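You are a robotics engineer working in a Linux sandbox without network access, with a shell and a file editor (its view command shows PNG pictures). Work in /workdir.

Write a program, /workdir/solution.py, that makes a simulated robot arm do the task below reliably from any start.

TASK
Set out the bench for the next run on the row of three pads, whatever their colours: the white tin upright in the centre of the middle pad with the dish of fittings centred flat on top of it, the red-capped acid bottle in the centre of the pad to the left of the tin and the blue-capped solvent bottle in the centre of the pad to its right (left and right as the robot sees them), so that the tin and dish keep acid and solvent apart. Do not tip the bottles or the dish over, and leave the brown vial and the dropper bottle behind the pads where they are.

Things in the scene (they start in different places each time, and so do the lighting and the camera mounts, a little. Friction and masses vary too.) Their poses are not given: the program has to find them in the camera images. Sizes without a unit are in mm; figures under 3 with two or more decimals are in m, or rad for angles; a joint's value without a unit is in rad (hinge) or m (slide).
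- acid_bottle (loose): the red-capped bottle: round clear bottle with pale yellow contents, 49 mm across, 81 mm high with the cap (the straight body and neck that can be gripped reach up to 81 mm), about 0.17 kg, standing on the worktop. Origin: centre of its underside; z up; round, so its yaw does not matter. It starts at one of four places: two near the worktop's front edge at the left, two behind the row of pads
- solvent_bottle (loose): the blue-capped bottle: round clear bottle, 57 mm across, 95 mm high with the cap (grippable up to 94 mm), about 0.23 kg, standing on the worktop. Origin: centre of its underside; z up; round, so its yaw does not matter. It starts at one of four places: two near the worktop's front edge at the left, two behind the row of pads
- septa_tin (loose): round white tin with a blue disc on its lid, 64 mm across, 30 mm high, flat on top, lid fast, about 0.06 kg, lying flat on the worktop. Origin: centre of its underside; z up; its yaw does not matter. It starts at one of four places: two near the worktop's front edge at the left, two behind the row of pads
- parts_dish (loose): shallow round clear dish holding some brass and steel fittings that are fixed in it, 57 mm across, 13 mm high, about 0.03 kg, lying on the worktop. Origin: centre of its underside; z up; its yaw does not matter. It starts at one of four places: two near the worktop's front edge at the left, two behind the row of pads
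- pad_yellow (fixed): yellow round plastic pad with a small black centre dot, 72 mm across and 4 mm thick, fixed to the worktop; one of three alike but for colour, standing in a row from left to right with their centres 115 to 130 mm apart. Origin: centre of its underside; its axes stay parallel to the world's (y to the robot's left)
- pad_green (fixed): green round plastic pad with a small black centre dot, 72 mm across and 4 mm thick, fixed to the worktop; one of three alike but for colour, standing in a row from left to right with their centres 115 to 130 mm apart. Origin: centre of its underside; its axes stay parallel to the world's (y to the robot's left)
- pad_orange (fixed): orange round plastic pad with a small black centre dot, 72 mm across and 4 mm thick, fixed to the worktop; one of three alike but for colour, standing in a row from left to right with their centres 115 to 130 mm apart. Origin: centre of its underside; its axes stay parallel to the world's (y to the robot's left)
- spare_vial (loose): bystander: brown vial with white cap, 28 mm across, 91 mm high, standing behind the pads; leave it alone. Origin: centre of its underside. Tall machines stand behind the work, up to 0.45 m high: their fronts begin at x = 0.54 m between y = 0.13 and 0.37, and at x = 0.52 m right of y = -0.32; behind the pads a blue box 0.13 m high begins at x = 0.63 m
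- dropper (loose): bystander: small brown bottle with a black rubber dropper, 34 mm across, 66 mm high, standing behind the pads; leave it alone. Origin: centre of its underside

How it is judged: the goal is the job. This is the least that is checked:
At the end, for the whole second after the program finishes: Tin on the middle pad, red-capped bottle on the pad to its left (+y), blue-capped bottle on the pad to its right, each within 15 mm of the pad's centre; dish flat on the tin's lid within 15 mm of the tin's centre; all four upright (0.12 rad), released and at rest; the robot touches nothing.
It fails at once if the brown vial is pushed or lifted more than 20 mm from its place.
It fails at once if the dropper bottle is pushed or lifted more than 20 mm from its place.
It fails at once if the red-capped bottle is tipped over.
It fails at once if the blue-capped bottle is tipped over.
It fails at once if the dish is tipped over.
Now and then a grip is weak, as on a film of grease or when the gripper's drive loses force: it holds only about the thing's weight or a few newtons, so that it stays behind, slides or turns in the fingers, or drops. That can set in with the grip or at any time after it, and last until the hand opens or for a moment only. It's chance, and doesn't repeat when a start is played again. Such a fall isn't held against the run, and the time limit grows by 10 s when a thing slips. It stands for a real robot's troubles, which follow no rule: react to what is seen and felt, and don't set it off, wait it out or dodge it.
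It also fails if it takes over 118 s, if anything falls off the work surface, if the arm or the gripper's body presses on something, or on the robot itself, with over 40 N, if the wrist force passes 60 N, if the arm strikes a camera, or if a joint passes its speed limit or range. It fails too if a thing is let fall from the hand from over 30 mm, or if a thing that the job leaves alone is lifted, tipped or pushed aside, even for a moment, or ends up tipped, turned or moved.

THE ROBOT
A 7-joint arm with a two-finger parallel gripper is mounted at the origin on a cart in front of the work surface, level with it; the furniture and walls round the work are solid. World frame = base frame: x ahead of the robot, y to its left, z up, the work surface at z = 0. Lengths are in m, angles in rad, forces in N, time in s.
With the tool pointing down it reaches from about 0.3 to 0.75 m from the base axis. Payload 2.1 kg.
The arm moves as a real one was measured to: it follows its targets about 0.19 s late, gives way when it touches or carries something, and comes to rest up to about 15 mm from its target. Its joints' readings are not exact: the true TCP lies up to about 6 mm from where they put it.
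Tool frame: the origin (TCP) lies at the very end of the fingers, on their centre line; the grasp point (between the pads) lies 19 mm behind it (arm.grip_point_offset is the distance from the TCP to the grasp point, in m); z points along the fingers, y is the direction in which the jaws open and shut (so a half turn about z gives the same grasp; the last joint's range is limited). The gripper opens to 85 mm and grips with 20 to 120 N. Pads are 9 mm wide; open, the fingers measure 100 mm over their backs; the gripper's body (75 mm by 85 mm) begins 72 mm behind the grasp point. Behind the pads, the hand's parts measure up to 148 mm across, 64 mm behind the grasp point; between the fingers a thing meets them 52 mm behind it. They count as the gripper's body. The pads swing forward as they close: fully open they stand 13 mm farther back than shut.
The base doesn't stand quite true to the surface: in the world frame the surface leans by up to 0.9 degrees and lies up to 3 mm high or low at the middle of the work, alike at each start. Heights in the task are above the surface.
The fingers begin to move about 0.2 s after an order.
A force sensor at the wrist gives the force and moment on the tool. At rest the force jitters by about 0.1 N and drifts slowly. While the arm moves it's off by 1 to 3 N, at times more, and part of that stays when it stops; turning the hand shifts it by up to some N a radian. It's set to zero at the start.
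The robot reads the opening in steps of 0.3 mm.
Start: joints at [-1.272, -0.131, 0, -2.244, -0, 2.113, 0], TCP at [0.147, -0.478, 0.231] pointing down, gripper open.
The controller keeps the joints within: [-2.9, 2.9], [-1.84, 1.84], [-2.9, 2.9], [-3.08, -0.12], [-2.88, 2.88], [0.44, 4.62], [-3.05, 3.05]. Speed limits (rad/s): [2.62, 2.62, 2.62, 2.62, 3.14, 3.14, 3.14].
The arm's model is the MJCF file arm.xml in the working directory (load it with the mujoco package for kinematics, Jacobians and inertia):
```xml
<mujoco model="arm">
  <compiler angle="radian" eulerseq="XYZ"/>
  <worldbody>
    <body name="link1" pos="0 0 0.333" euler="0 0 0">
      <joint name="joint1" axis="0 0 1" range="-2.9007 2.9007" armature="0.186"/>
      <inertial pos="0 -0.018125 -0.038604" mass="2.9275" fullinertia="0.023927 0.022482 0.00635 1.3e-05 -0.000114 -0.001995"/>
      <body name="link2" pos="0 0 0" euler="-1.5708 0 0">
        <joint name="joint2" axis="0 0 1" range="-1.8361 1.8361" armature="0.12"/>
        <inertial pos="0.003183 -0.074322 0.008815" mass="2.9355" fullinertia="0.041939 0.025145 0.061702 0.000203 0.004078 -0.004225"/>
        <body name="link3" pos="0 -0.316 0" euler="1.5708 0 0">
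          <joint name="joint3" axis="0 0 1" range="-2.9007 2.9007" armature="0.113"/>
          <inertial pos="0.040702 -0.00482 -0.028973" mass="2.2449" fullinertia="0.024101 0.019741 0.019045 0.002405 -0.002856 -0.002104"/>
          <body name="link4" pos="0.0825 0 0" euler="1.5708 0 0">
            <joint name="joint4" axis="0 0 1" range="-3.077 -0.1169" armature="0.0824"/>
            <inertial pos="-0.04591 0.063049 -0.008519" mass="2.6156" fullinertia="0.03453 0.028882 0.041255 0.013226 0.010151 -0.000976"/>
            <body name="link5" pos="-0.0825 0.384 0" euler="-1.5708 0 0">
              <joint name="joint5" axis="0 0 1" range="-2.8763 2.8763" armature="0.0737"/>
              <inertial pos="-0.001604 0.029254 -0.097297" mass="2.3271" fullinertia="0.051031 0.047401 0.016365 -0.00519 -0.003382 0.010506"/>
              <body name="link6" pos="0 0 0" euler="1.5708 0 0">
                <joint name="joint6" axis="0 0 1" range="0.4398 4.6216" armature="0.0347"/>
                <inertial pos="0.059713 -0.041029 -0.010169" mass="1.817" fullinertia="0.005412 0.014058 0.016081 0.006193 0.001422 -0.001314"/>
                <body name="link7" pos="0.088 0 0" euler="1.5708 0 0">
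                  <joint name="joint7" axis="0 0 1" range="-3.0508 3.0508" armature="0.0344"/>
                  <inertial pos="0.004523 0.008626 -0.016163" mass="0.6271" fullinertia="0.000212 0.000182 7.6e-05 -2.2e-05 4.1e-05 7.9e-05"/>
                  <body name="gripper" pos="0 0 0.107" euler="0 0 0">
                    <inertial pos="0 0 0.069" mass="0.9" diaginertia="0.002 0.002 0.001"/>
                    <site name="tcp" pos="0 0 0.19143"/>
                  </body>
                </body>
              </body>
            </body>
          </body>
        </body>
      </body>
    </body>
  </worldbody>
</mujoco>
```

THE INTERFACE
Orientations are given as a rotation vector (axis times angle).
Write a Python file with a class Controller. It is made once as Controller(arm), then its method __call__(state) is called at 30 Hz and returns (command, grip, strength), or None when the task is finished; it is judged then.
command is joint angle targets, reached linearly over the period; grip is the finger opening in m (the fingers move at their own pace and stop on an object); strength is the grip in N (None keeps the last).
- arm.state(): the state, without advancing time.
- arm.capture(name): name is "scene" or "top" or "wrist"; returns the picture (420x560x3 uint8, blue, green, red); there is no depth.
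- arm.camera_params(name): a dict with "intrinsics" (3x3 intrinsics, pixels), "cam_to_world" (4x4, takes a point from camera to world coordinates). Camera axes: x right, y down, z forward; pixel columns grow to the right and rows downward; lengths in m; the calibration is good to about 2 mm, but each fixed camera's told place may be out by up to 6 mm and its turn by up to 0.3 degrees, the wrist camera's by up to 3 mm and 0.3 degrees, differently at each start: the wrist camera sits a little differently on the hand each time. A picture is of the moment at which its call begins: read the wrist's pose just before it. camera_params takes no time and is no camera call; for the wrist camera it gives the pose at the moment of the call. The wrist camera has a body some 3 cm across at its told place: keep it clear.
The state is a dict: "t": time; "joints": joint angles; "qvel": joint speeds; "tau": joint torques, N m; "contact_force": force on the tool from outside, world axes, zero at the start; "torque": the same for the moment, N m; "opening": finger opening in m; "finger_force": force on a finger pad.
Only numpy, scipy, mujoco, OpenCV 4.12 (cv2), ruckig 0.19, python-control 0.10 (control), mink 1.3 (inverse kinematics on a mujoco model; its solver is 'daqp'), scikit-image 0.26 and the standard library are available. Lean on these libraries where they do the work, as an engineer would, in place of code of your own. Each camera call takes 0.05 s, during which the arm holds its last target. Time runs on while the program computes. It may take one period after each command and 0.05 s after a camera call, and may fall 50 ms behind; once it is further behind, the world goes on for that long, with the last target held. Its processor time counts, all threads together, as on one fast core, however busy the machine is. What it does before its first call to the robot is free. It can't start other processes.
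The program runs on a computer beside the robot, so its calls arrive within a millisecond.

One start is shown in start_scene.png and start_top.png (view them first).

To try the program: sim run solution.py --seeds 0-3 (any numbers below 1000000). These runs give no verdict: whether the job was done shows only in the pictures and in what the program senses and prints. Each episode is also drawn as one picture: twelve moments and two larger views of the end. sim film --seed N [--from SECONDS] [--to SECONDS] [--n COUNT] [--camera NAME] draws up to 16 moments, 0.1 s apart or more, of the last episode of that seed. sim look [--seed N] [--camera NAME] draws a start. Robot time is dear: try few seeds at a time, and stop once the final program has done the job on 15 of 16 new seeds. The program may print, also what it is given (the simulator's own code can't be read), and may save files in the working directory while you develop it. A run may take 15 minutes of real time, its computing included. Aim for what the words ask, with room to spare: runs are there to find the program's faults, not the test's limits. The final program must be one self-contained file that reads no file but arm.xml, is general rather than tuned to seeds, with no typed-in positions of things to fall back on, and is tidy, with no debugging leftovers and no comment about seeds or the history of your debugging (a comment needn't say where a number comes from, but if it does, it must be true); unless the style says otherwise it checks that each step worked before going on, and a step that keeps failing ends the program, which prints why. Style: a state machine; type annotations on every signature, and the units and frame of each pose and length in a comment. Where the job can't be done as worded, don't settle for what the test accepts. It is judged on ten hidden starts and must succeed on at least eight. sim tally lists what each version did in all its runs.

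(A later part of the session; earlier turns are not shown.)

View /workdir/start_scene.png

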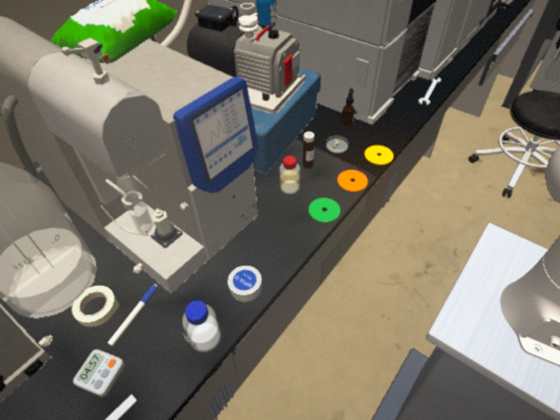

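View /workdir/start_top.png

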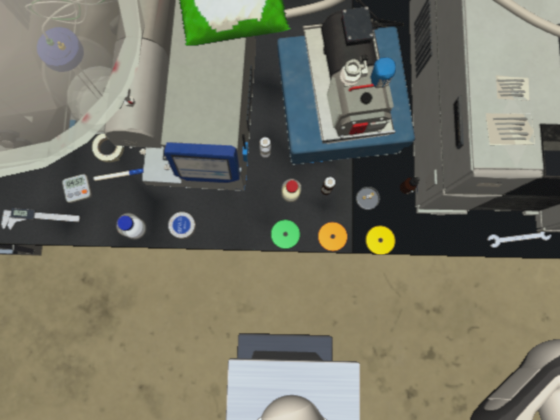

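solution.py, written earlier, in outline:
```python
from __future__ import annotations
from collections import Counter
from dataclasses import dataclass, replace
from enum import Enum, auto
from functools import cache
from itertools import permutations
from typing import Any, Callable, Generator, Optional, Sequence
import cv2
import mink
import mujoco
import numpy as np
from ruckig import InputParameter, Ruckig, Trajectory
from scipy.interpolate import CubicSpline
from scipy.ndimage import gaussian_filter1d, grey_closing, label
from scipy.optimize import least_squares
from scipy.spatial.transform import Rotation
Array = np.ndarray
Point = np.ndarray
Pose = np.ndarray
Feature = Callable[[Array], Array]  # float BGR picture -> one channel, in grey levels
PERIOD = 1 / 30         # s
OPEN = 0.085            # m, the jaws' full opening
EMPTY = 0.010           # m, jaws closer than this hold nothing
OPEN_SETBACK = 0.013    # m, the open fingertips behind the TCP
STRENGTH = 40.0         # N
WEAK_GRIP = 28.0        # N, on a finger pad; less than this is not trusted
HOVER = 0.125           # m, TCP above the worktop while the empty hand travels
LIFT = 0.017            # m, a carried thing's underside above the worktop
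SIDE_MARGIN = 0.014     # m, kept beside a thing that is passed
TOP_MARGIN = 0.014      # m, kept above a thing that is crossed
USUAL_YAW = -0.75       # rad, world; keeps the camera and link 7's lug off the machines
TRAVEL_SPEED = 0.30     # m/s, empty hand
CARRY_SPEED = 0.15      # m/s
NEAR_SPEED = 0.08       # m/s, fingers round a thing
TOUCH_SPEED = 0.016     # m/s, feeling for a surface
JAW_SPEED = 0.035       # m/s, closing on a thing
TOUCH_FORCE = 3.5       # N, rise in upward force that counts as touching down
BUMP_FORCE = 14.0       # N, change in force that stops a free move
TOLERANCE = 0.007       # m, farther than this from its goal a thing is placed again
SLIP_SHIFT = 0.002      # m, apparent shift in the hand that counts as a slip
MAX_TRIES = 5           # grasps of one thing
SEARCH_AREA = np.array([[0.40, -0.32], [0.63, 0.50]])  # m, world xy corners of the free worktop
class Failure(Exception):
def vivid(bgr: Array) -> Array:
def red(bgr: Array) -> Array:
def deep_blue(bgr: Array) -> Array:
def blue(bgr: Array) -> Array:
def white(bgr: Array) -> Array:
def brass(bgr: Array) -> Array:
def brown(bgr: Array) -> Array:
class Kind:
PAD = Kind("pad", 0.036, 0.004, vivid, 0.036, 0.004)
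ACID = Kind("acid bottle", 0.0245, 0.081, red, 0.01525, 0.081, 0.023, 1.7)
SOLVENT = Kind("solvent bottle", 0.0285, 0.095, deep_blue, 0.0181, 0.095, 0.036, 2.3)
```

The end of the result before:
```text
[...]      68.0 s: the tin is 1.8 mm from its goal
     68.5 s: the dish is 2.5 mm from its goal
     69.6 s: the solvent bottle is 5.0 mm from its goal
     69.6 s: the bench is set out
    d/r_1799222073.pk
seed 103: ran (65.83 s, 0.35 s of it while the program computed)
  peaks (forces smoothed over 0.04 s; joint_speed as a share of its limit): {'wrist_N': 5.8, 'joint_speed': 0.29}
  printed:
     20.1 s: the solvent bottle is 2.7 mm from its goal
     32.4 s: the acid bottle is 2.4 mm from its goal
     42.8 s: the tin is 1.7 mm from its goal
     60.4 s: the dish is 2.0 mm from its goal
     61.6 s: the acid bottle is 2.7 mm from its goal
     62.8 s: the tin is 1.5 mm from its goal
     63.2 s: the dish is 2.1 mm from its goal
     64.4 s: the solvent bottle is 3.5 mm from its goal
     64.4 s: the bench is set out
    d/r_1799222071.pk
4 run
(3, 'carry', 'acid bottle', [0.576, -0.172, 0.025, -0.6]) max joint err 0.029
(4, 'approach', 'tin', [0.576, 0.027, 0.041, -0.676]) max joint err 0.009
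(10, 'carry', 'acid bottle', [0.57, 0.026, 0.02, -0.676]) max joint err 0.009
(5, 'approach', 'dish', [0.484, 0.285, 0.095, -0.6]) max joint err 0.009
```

```bash
cd /workdir; md5sum solution.py; sim run solution.py --seeds 200-203 > f1.txt; cat f1.txt
cat > sheet.py <<'E'
import cv2,sys,re,numpy as np
F=re.findall(r'seed (\d+) drawn, picture: (\S+)',open(sys.argv[1]).read());R=[]
for s,f in F:
    im=cv2.imread(f);a=np.hstack([cv2.resize(im[450:675,900:1200],None,fx=2,fy=2,interpolation=cv2.INTER_CUBIC),im[675:1125]]);cv2.putText(a,s,(500,40),0,1,(0,0,255),2);R.append(a)
cv2.imwrite('m.png',np.vstack(R))
E
python sheet.py f1.txt
```

View /workdir/m.png

```text
ca3aa2a6fafe7967467a67f13e22fc5f  solution.py
seed 200: ran (60.69 s, 0.38 s of it while the program computed)
  peaks (forces smoothed over 0.04 s; joint_speed as a share of its limit): {'wrist_N': 6.82, 'joint_speed': 0.3}
  printed:
     22.3 s: the tin is 2.9 mm from its goal
     34.2 s: the dish is 2.5 mm from its goal
     44.5 s: the solvent bottle is 1.2 mm from its goal
     55.8 s: the acid bottle is 2.6 mm from its goal
     56.6 s: the acid bottle is 2.8 mm from its goal
     57.8 s: the tin is 2.2 mm from its goal
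     58.2 s: the dish is 2.5 mm from its goal
     59.4 s: the solvent bottle is 1.2 mm from its goal
     59.4 s: the bench is set out
seed 201: ran (65.22 s, 0.18 s of it while the program computed)
  peaks (forces smoothed over 0.04 s; joint_speed as a share of its limit): {'wrist_N': 6.86, 'joint_speed': 0.3}
  printed:
     22.4 s: the solvent bottle is 3.0 mm from its goal
     32.5 s: the acid bottle is 2.2 mm from its goal
     44.9 s: the tin is 3.3 mm from its goal
     60.0 s: the dish is 2.5 mm from its goal
     61.2 s: the acid bottle is 1.9 mm from its goal
     62.4 s: the tin is 2.8 mm from its goal
     62.8 s: the dish is 2.1 mm from its goal
     63.9 s: the solvent bottle is 3.2 mm from its goal
     63.9 s: the bench is set out
seed 202: ran (76.07 s, 0.28 s of it while the program computed)
  peaks (forces smoothed over 0.04 s; joint_speed as a share of its limit): {'wrist_N': 5.13, 'joint_speed': 0.41}
  printed:
     19.4 s: the tin is 3.3 mm from its goal
     36.0 s: the dish is 2.9 mm from its goal
     40.8 s: the solvent bottle slipped: the grip lost its force
     44.1 s: the solvent bottle is 80.3 mm from its goal
     53.7 s: the solvent bottle is 0.9 mm from its goal
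     59.1 s: the acid bottle slipped: it moved in the hand
     62.0 s: the acid bottle is 108.2 mm from its goal
     71.4 s: the acid bottle is 1.3 mm from its goal
     72.0 s: the acid bottle is 1.7 mm from its goal
     73.2 s: the tin is 2.3 mm from its goal
     73.6 s: the dish is 2.9 mm from its goal
     74.8 s: the solvent bottle is 3.0 mm from its goal
     74.8 s: the bench is set out
seed 203: ran (64.28 s, 0.29 s of it while the program computed)
  peaks (forces smoothed over 0.04 s; joint_speed as a share of its limit): {'wrist_N': 6.01, 'joint_speed': 0.31}
  printed:
     23.9 s: the solvent bottle is 1.1 mm from its goal
     34.4 s: the tin is 2.6 mm from its goal
     45.6 s: the acid bottle is 3.5 mm from its goal
     59.1 s: the dish is 2.5 mm from its goal
     60.3 s: the acid bottle is 3.7 mm from its goal
     61.4 s: the tin is 2.1 mm from its goal
     61.8 s: the dish is 2.5 mm from its goal
     63.0 s: the solvent bottle is 1.5 mm from its goal
     63.0 s: the bench is set out
seed 200 drawn, picture: /workdir/pics/film_23_200.png
seed 201 drawn, picture: /workdir/pics/film_23_201.png
seed 202 drawn, picture: /workdir/pics/film_23_202.png
seed 203 drawn, picture: /workdir/pics/film_23_203.png
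4 run
```

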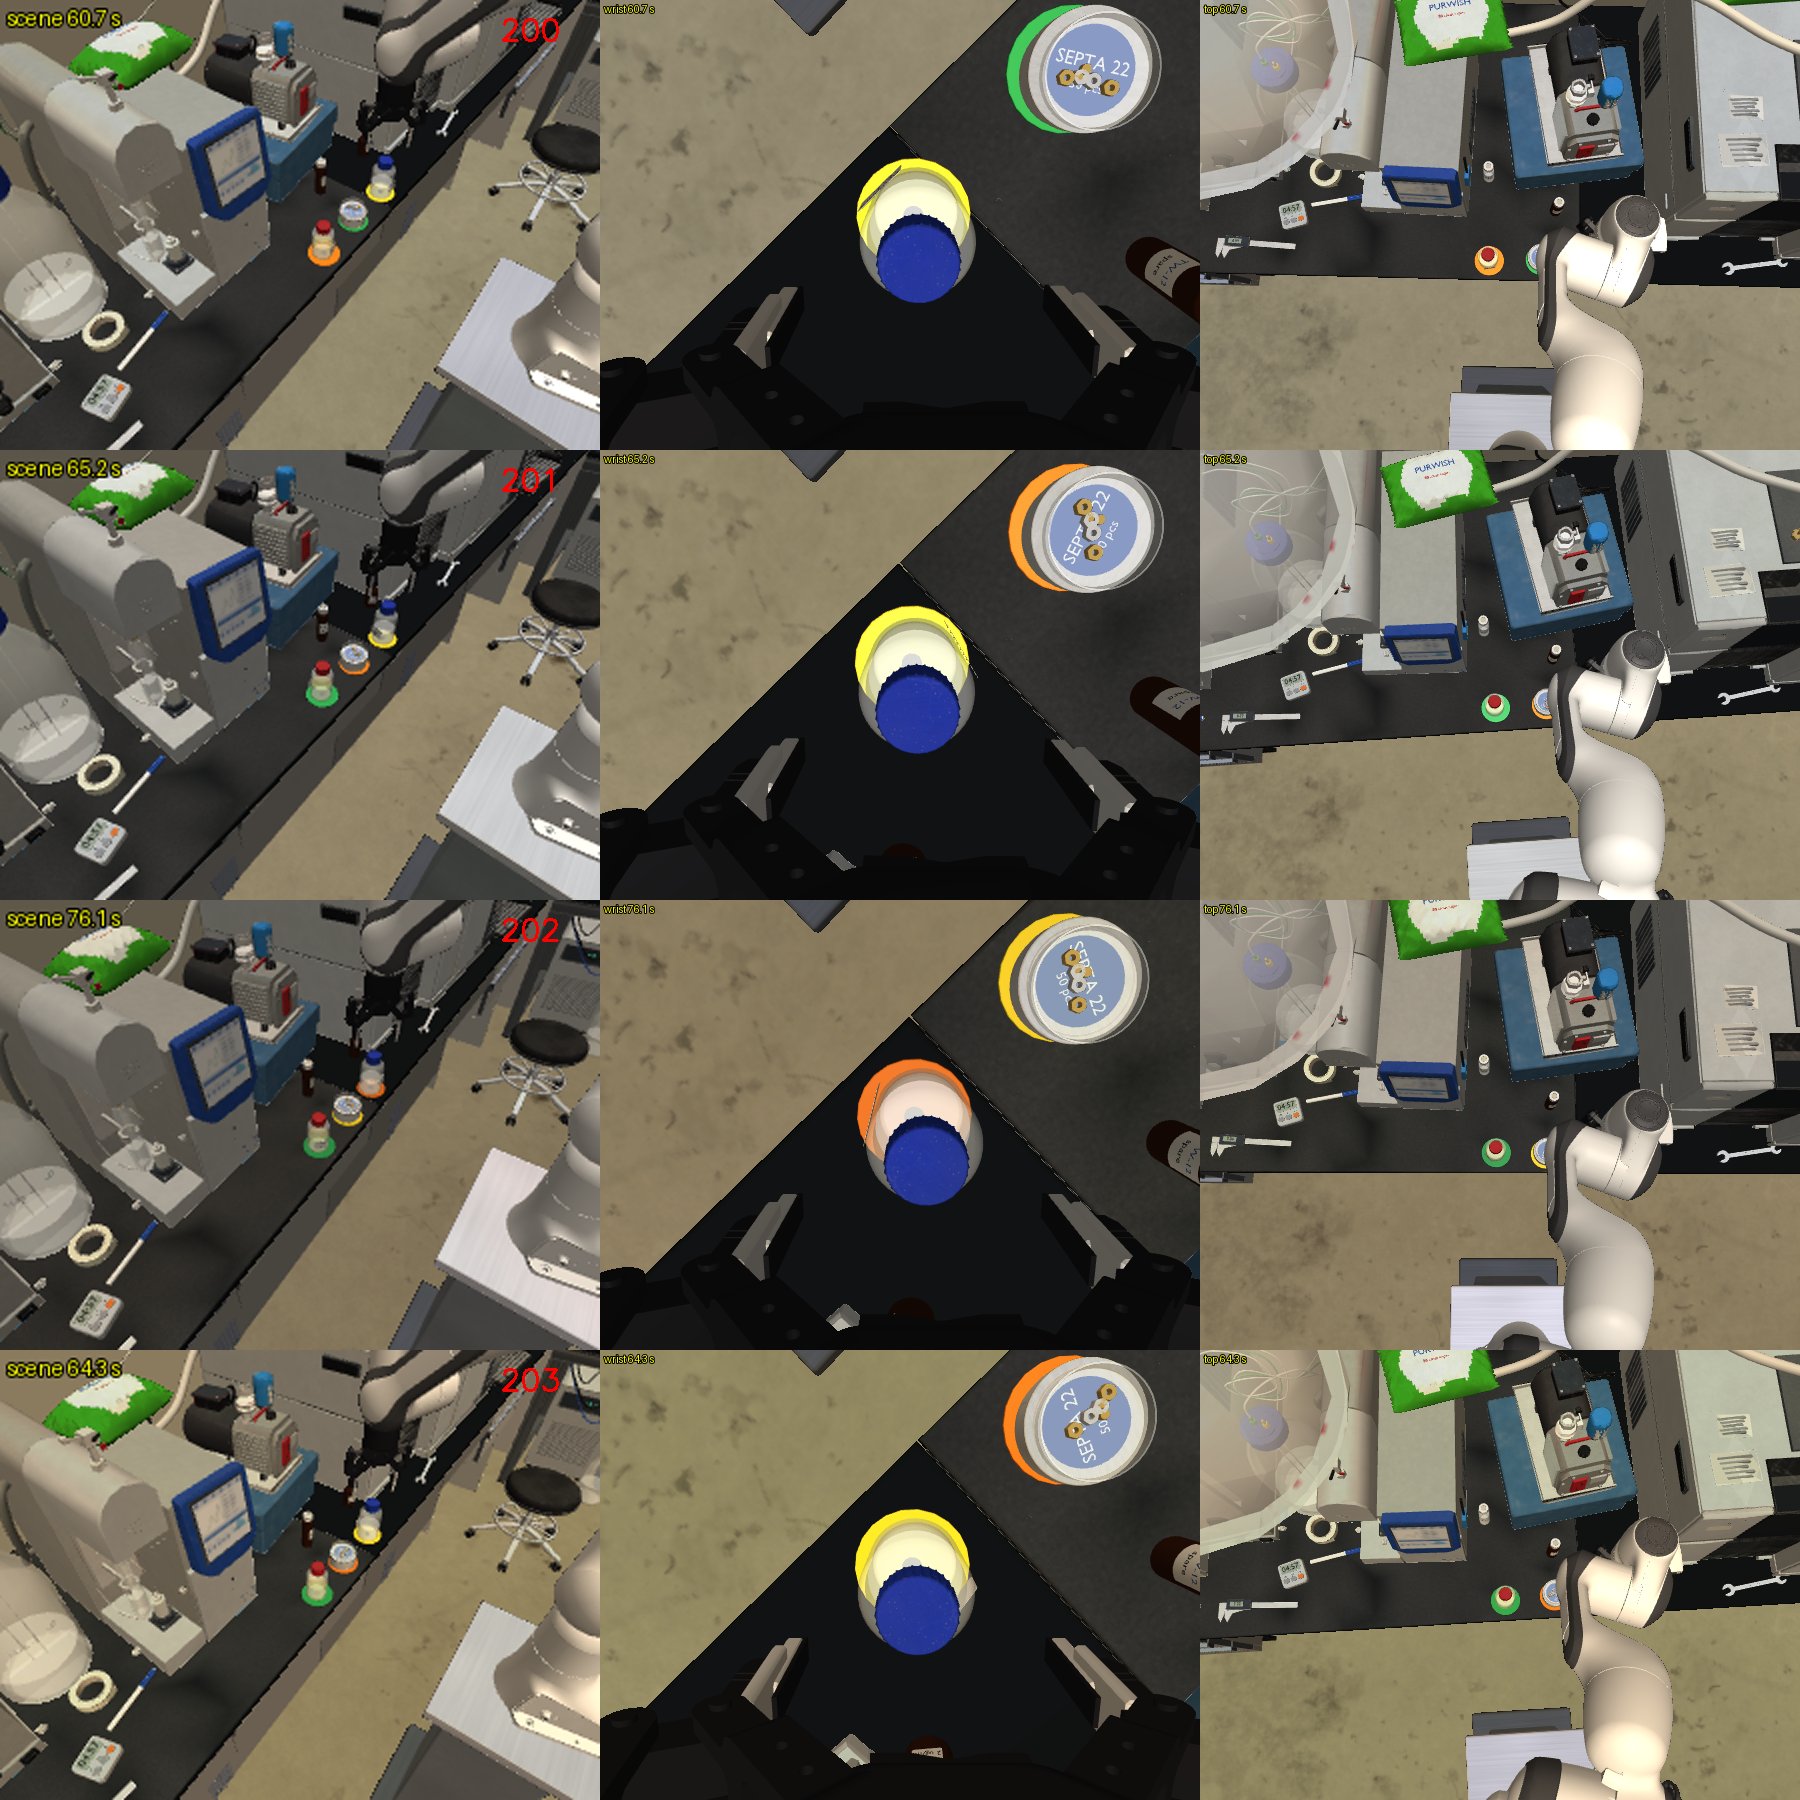

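```bash
cd /workdir; sim run solution.py --seeds 204-207 > f2.txt; grep -v drawn f2.txt; python sheet.py f2.txt
```

View /workdir/m.png

```text
seed 204: ran (65.58 s, 0.32 s of it while the program computed)
  peaks (forces smoothed over 0.04 s; joint_speed as a share of its limit): {'wrist_N': 6.87, 'joint_speed': 0.3}
  printed:
     22.2 s: the solvent bottle is 2.1 mm from its goal
     32.1 s: the acid bottle is 1.8 mm from its goal
     44.7 s: the tin is 3.5 mm from its goal
     60.4 s: the dish is 3.5 mm from its goal
     61.5 s: the acid bottle is 1.9 mm from its goal
     62.6 s: the tin is 2.9 mm from its goal
     63.1 s: the dish is 3.5 mm from its goal
     64.3 s: the solvent bottle is 2.8 mm from its goal
     64.3 s: the bench is set out
seed 205: ran (59.93 s, 0.32 s of it while the program computed)
  peaks (forces smoothed over 0.04 s; joint_speed as a share of its limit): {'wrist_N': 5.65, 'joint_speed': 0.3}
  printed:
     19.1 s: the tin is 2.6 mm from its goal
     36.4 s: the dish is 1.6 mm from its goal
     45.8 s: the solvent bottle is 2.2 mm from its goal
     55.5 s: the acid bottle is 2.0 mm from its goal
     55.9 s: the acid bottle is 1.9 mm from its goal
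     57.1 s: the tin is 2.0 mm from its goal
     57.5 s: the dish is 1.8 mm from its goal
     58.6 s: the solvent bottle is 1.9 mm from its goal
     58.6 s: the bench is set out
seed 206: ran (78.98 s, 0.31 s of it while the program computed)
  peaks (forces smoothed over 0.04 s; joint_speed as a share of its limit): {'wrist_N': 6.88, 'joint_speed': 0.33}
  printed:
     18.5 s: the solvent bottle is 1.4 mm from its goal
     30.9 s: the tin is 2.4 mm from its goal
     47.5 s: the dish is 1.8 mm from its goal
     51.9 s: poor grip on the acid bottle: 47 mm, 12 N
     54.0 s: the acid bottle is 258.1 mm from its goal
     58.6 s: the acid bottle slipped: the grip lost its force
     62.5 s: the acid bottle is 260.1 mm from its goal
     74.2 s: the acid bottle is 2.6 mm from its goal
     75.0 s: the acid bottle is 2.9 mm from its goal
     76.1 s: the tin is 2.2 mm from its goal
     76.5 s: the dish is 1.8 mm from its goal
     77.7 s: the solvent bottle is 1.6 mm from its goal
     77.7 s: the bench is set out
seed 207: ran (59.91 s, 0.31 s of it while the program computed)
  peaks (forces smoothed over 0.04 s; joint_speed as a share of its limit): {'wrist_N': 5.12, 'joint_speed': 0.29}
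  printed:
     17.4 s: the tin is 3.4 mm from its goal
     28.5 s: the acid bottle is 2.6 mm from its goal
     44.9 s: the dish is 2.5 mm from its goal
     55.2 s: the solvent bottle is 1.9 mm from its goal
     55.8 s: the solvent bottle is 1.8 mm from its goal
     57.0 s: the tin is 2.6 mm from its goal
     57.4 s: the dish is 2.5 mm from its goal
     58.6 s: the acid bottle is 2.5 mm from its goal
     58.6 s: the bench is set out
4 run
```

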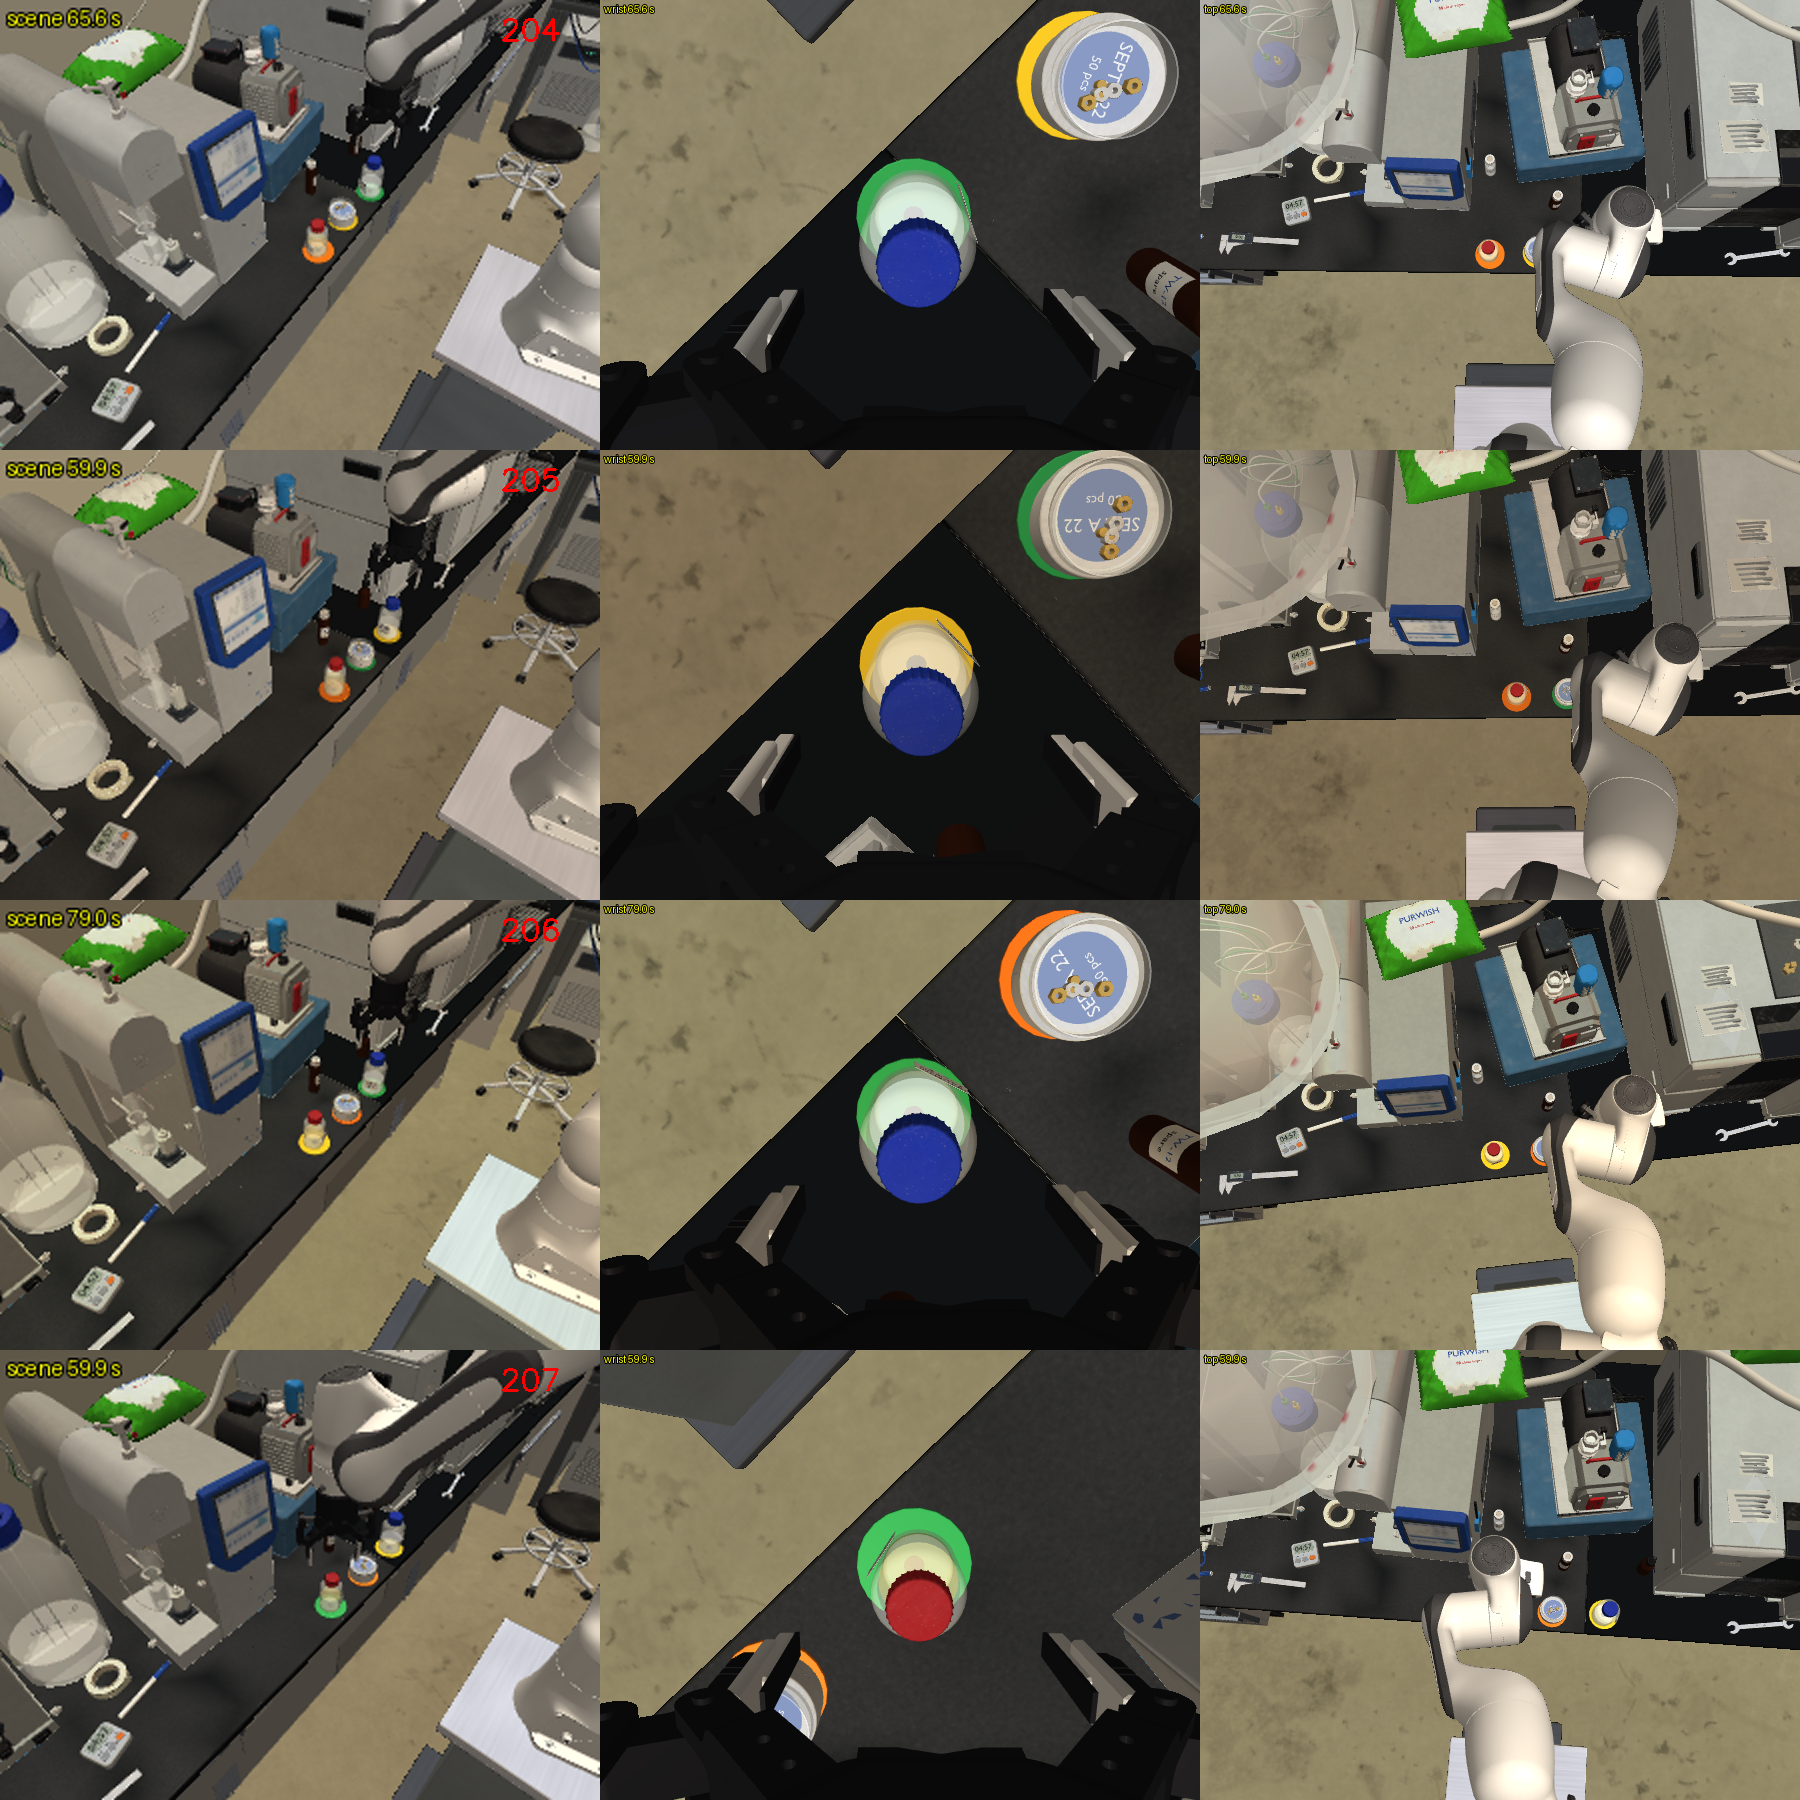

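```bash
cd /workdir; sim run solution.py --seeds 208-211 > f3.txt; grep -v drawn f3.txt; python sheet.py f3.txt
```

View /workdir/m.png

```text
seed 208: ran (67.99 s, 0.31 s of it while the program computed)
  peaks (forces smoothed over 0.04 s; joint_speed as a share of its limit): {'wrist_N': 6.78, 'joint_speed': 0.32}
  printed:
     20.4 s: the acid bottle is 2.5 mm from its goal
     30.7 s: the solvent bottle is 2.4 mm from its goal
     46.9 s: the tin is 3.0 mm from its goal
     62.8 s: the dish is 1.0 mm from its goal
     64.0 s: the acid bottle is 2.9 mm from its goal
     65.2 s: the tin is 2.8 mm from its goal
     65.5 s: the dish is 1.0 mm from its goal
     66.7 s: the solvent bottle is 2.5 mm from its goal
     66.7 s: the bench is set out
seed 209: ran (63.59 s, 0.33 s of it while the program computed)
  peaks (forces smoothed over 0.04 s; joint_speed as a share of its limit): {'wrist_N': 6.85, 'joint_speed': 0.32}
  printed:
     19.6 s: the solvent bottle is 3.0 mm from its goal
     33.3 s: the acid bottle is 3.4 mm from its goal
     46.0 s: the tin is 3.3 mm from its goal
     58.5 s: the dish is 1.6 mm from its goal
     59.6 s: the acid bottle is 3.1 mm from its goal
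     60.8 s: the tin is 2.6 mm from its goal
     61.1 s: the dish is 1.6 mm from its goal
     62.3 s: the solvent bottle is 2.9 mm from its goal
     62.3 s: the bench is set out
seed 210: ran (63.0 s, 0.2 s of it while the program computed)
  peaks (forces smoothed over 0.04 s; joint_speed as a share of its limit): {'wrist_N': 5.68, 'joint_speed': 0.28}
  printed:
     19.9 s: the solvent bottle is 2.4 mm from its goal
     33.3 s: the acid bottle is 3.1 mm from its goal
     45.7 s: the tin is 3.7 mm from its goal
     57.8 s: the dish is 3.0 mm from its goal
     58.9 s: the acid bottle is 3.9 mm from its goal
     60.1 s: the tin is 3.1 mm from its goal
     60.5 s: the dish is 3.2 mm from its goal
     61.7 s: the solvent bottle is 2.9 mm from its goal
     61.7 s: the bench is set out
seed 211: ran (65.46 s, 0.51 s of it while the program computed)
  peaks (forces smoothed over 0.04 s; joint_speed as a share of its limit): {'wrist_N': 6.68, 'joint_speed': 0.3}
  printed:
     19.7 s: the solvent bottle is 0.9 mm from its goal
     34.4 s: the tin is 2.6 mm from its goal
     47.6 s: the dish is 2.1 mm from its goal
     60.6 s: the acid bottle is 2.1 mm from its goal
     61.4 s: the acid bottle is 1.9 mm from its goal
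     62.6 s: the tin is 2.2 mm from its goal
     63.0 s: the dish is 2.1 mm from its goal
     64.2 s: the solvent bottle is 1.5 mm from its goal
     64.2 s: the bench is set out
4 run
```

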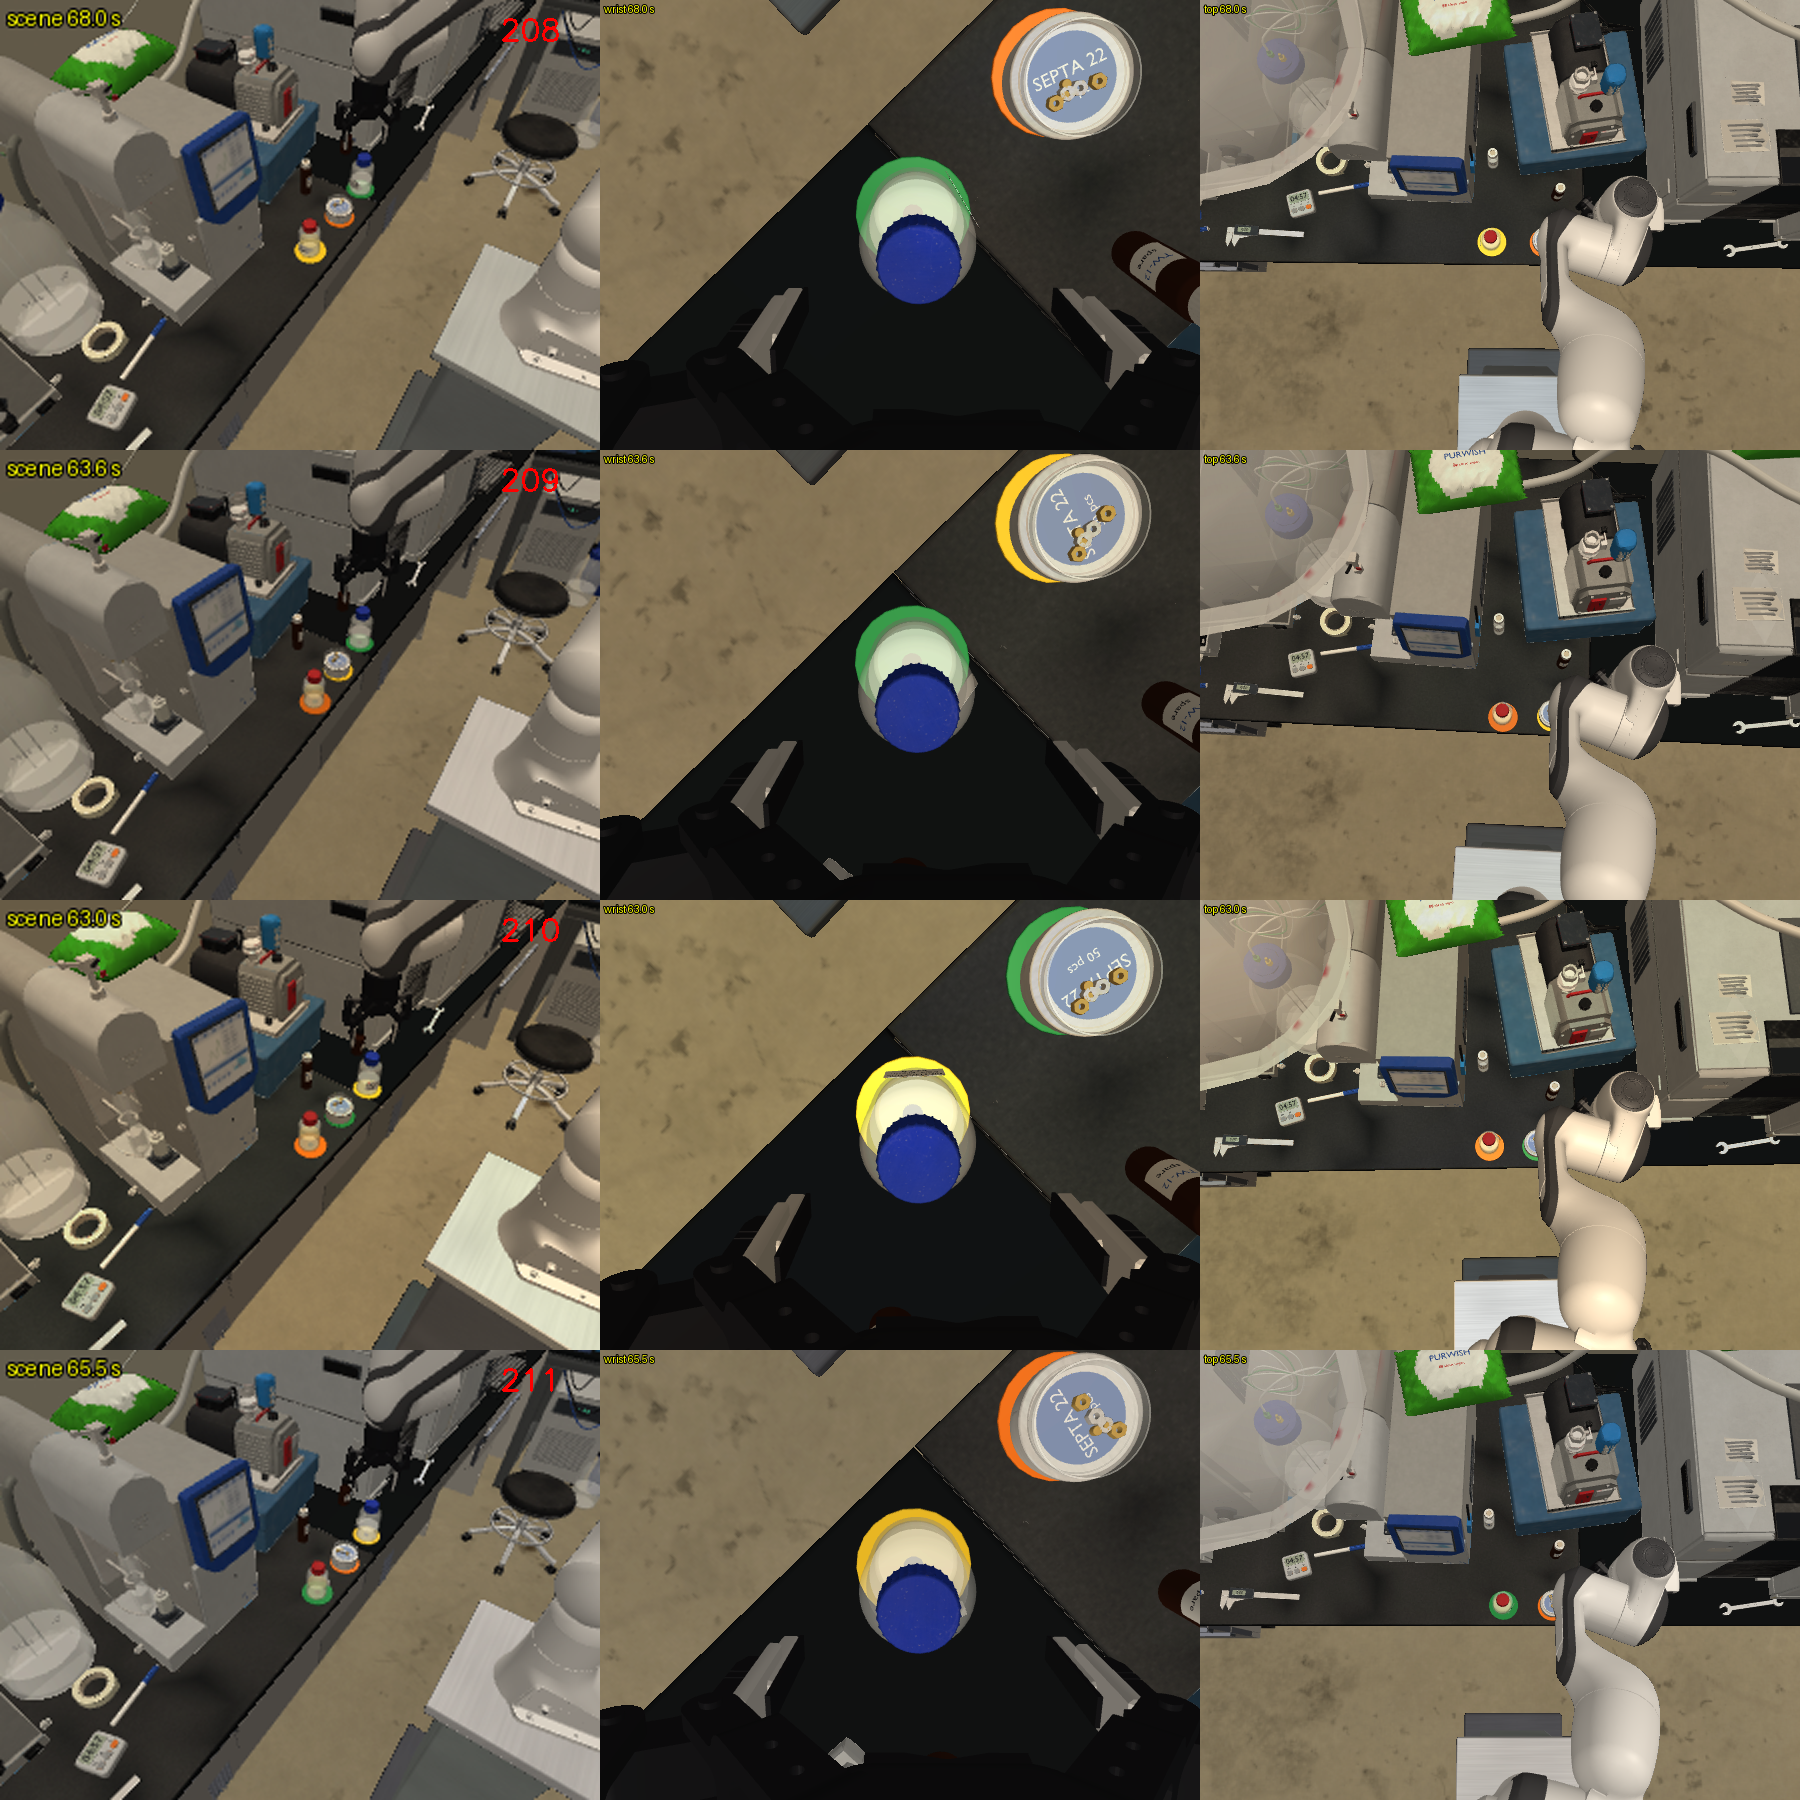

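```bash
cd /workdir; sim run solution.py --seeds 212-215 > f4.txt; grep -v drawn f4.txt; python sheet.py f4.txt
```

View /workdir/m.png

```text
seed 212: ran (63.78 s, 0.32 s of it while the program computed)
  peaks (forces smoothed over 0.04 s; joint_speed as a share of its limit): {'wrist_N': 4.95, 'joint_speed': 0.29}
  printed:
     20.1 s: the solvent bottle is 2.2 mm from its goal
     31.0 s: the tin is 3.1 mm from its goal
     44.3 s: the acid bottle is 3.4 mm from its goal
     58.6 s: the dish is 1.5 mm from its goal
     59.8 s: the acid bottle is 3.3 mm from its goal
     61.0 s: the tin is 2.3 mm from its goal
     61.3 s: the dish is 1.6 mm from its goal
     62.5 s: the solvent bottle is 2.8 mm from its goal
     62.5 s: the bench is set out
seed 213: ran (66.14 s, 0.31 s of it while the program computed)
  peaks (forces smoothed over 0.04 s; joint_speed as a share of its limit): {'wrist_N': 5.89, 'joint_speed': 0.3}
  printed:
     19.1 s: the tin is 3.0 mm from its goal
     36.8 s: the solvent bottle is 3.1 mm from its goal
     49.9 s: the dish is 2.1 mm from its goal
     61.2 s: the acid bottle is 3.8 mm from its goal
     62.1 s: the acid bottle is 4.1 mm from its goal
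     63.2 s: the tin is 2.5 mm from its goal
     63.7 s: the dish is 2.1 mm from its goal
     64.8 s: the solvent bottle is 3.2 mm from its goal
     64.8 s: the bench is set out
seed 214: ran (64.2 s, 0.43 s of it while the program computed)
  peaks (forces smoothed over 0.04 s; joint_speed as a share of its limit): {'wrist_N': 6.59, 'joint_speed': 0.31}
  printed:
     22.9 s: the solvent bottle is 3.2 mm from its goal
     34.5 s: the tin is 3.3 mm from its goal
     49.3 s: the dish is 2.7 mm from its goal
     59.4 s: the acid bottle is 2.1 mm from its goal
     60.1 s: the acid bottle is 2.2 mm from its goal
     61.3 s: the tin is 3.0 mm from its goal
     61.8 s: the dish is 2.7 mm from its goal
     62.9 s: the solvent bottle is 3.6 mm from its goal
     62.9 s: the bench is set out
seed 215: ran (64.81 s, 0.34 s of it while the program computed)
  peaks (forces smoothed over 0.04 s; joint_speed as a share of its limit): {'wrist_N': 6.76, 'joint_speed': 0.32}
  printed:
     20.8 s: the solvent bottle is 2.8 mm from its goal
     35.9 s: the tin is 3.1 mm from its goal
     48.2 s: the dish is 2.7 mm from its goal
     59.8 s: the acid bottle is 2.1 mm from its goal
     60.8 s: the acid bottle is 1.0 mm from its goal
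     61.9 s: the tin is 2.1 mm from its goal
     62.4 s: the dish is 2.2 mm from its goal
     63.5 s: the solvent bottle is 3.4 mm from its goal
     63.5 s: the bench is set out
4 run
```

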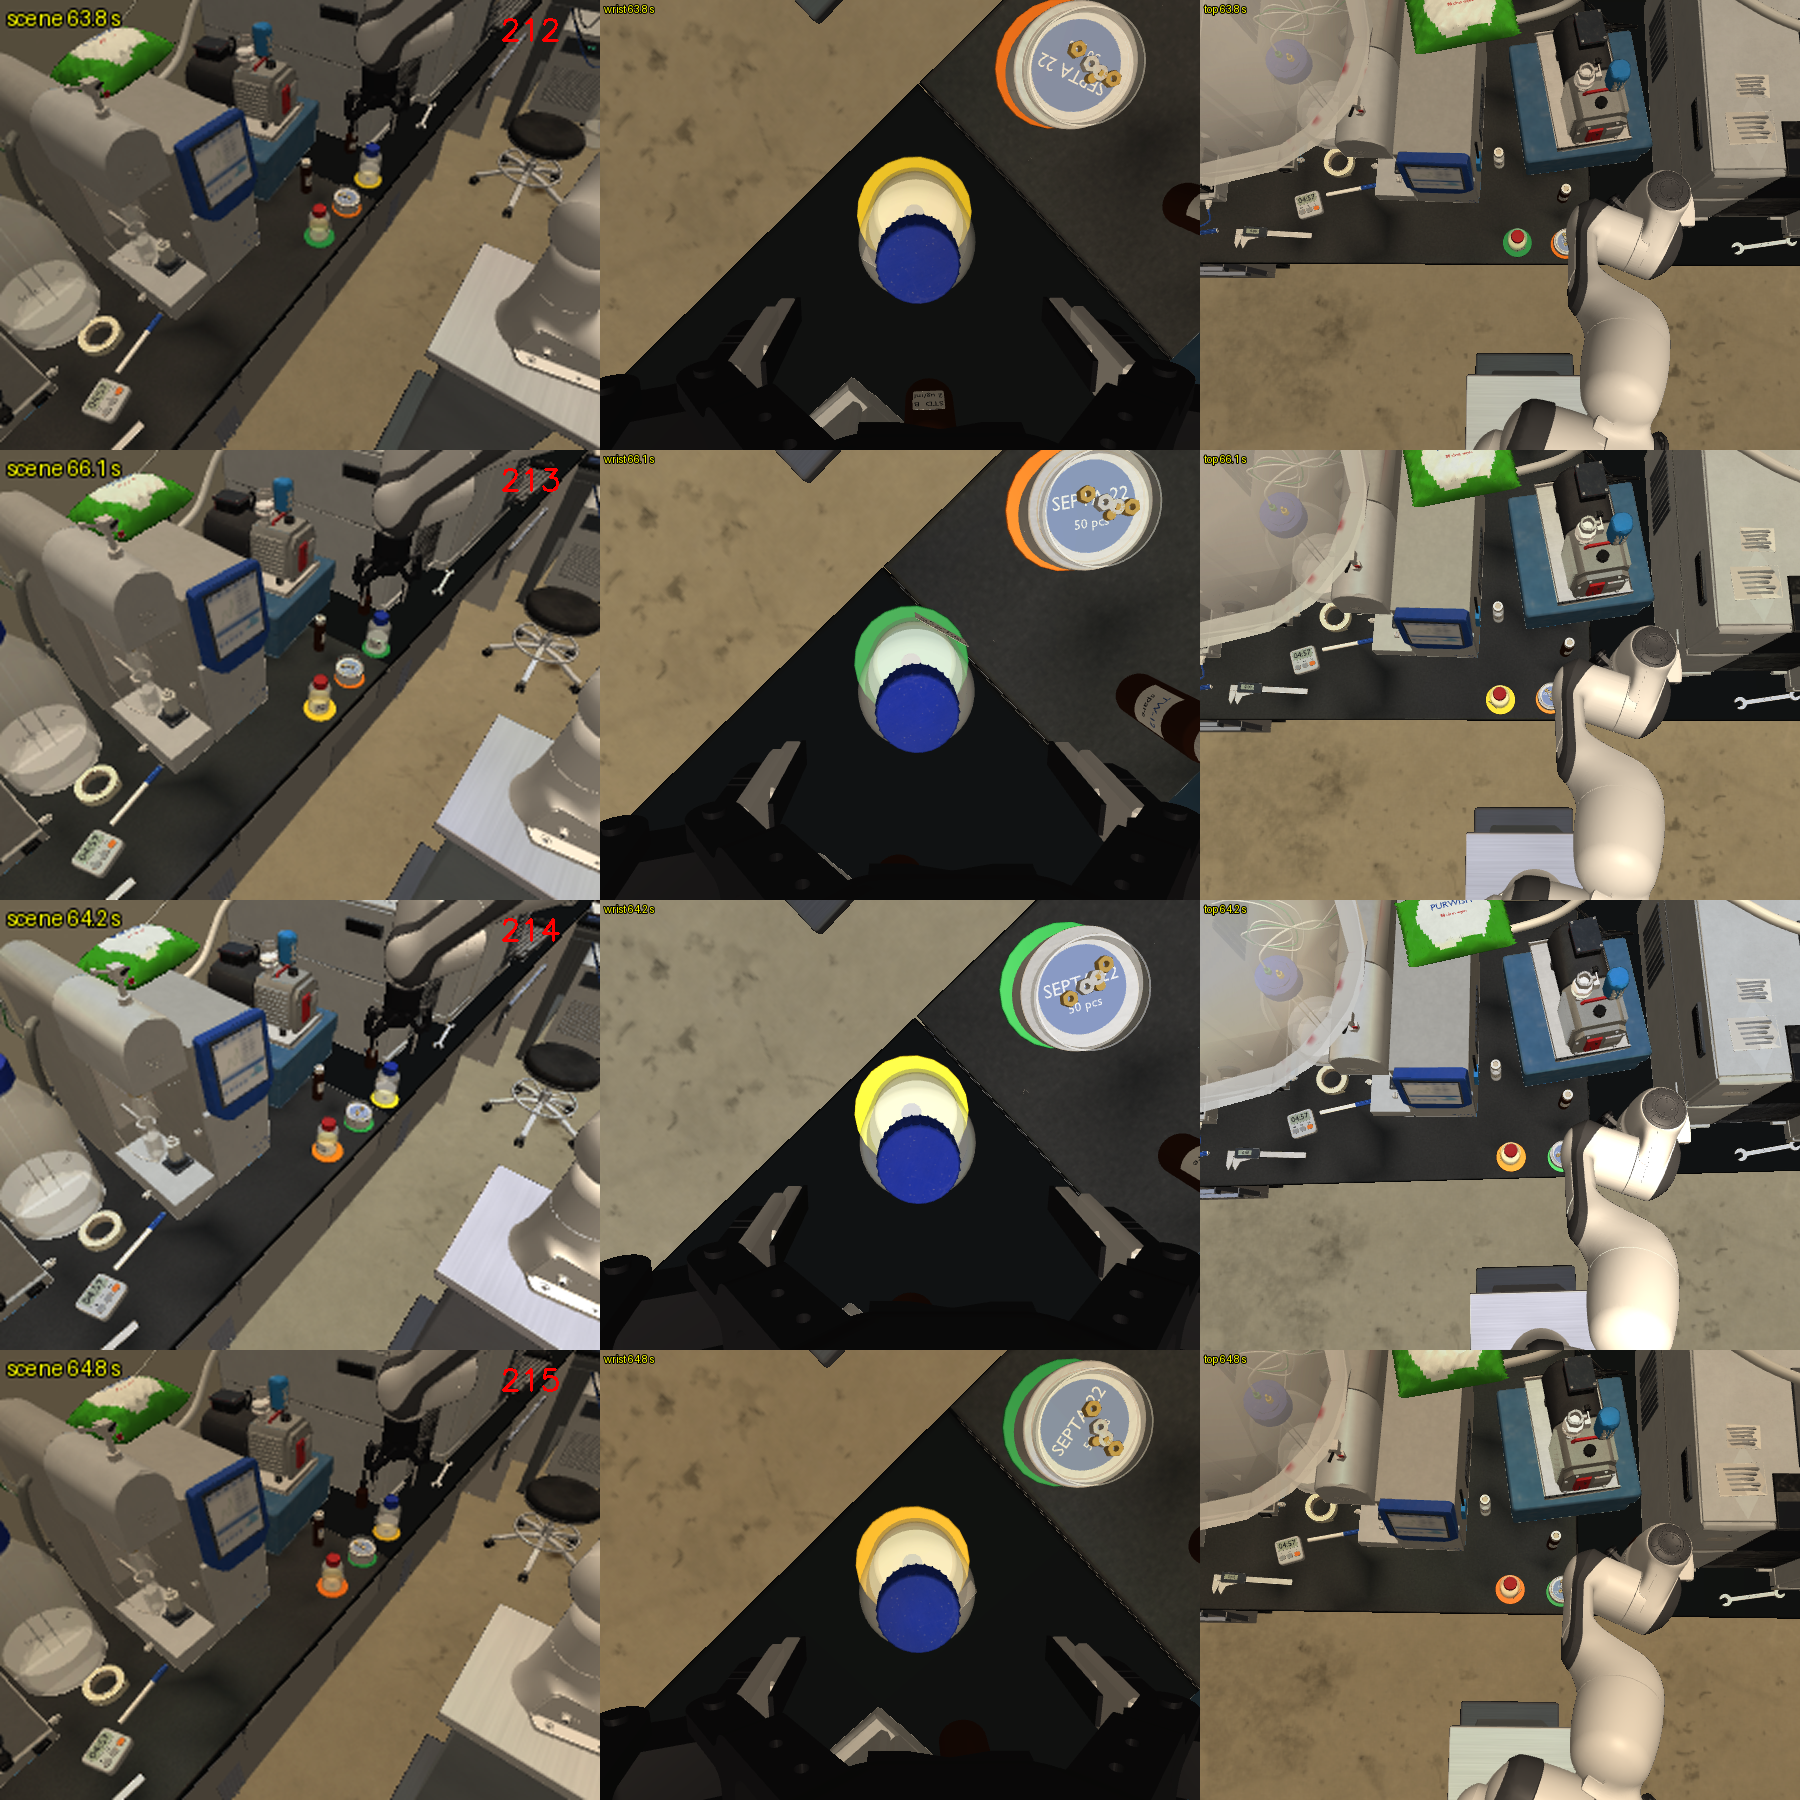

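```bash
cd /workdir; python - <<'E'
import solution as S,pickle,glob,cv2,numpy as np
for f in sorted(glob.glob('d/r_*'))[2:]:
    T=[i for i in pickle.load(open(f,'rb'))['ims'] if i['n']=='top']
    V=[S.View(cv2.imdecode(i['im'],1),i['p']['intrinsics'],i['p']['cam_to_world']) for i in (T[0],T[-1])]
    a=S.map_bench(V[0])[1][S.VIAL];b=S.Likeness(V[0],S.VIAL,a).match(V[1],a,.015)
    print(None if b is None else round(S.apart(a,b)*1e3,1),end=' ')
E
echo; md5sum solution.py; sim tally; mkdir -p scratch; mv a.py dev.py devtail.py ends.py f?.txt gaps.py ident.py inj.py inject.py m.png m2.png plant.py plot.py probe?.py sheet.py t_*.py tune.py d scratch/; rm -rf __pycache__; ls
```

```text
0.0 0.0 0.0 0.0 0.0 0.0 0.0 0.0 0.0 0.0 0.0 
ca3aa2a6fafe7967467a67f13e22fc5f  solution.py
version 1, probe0.py: 2 runs, on seeds 0-1; peak wrist force 0 N, highest fall 0 mm, largest shift of a thing to be left alone 0 mm
version 2, probe1.py: 1 runs, on seeds 1; peak wrist force 2 N, highest fall 0 mm, largest shift of a thing to be left alone 0 mm
version 3, dev.py: 1 runs, on seeds 1; peak wrist force 49 N, highest fall 0 mm, largest shift of a thing to be left alone 0 mm
version 4, dev.py: 1 runs, on seeds 1; peak wrist force 7 N, highest fall 0 mm, largest shift of a thing to be left alone 0 mm
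version 5, dev.py: 1 runs, on seeds 1; peak wrist force 10 N, highest fall 0 mm, largest shift of a thing to be left alone 0 mm
version 6, dev.py: 1 runs, on seeds 3; peak wrist force 10 N, highest fall 0 mm, largest shift of a thing to be left alone 0 mm
version 7, dev.py: 2 runs, on seeds 4-5; peak wrist force 7 N, highest fall 0 mm, largest shift of a thing to be left alone 0 mm
version 8, dev.py: 4 runs, on seeds 6-9; peak wrist force 7 N, highest fall 0 mm, largest shift of a thing to be left alone 0 mm
version 9, inj.py: 2 runs, on seeds 8-9; peak wrist force 14 N, highest fall 14 mm, largest shift of a thing to be left alone 0 mm
version 10, dev.py: 4 runs, on seeds 100-103; peak wrist force 9 N, highest fall 0 mm, largest shift of a thing to be left alone 0 mm
version 11, solution.py as it stands: 16 runs, on seeds 200-215; peak wrist force 7 N, highest fall 1 mm, largest shift of a thing to be left alone 0 mm
arm.xml
pics
scratch
solution.py
start_scene.png
start_top.png
```

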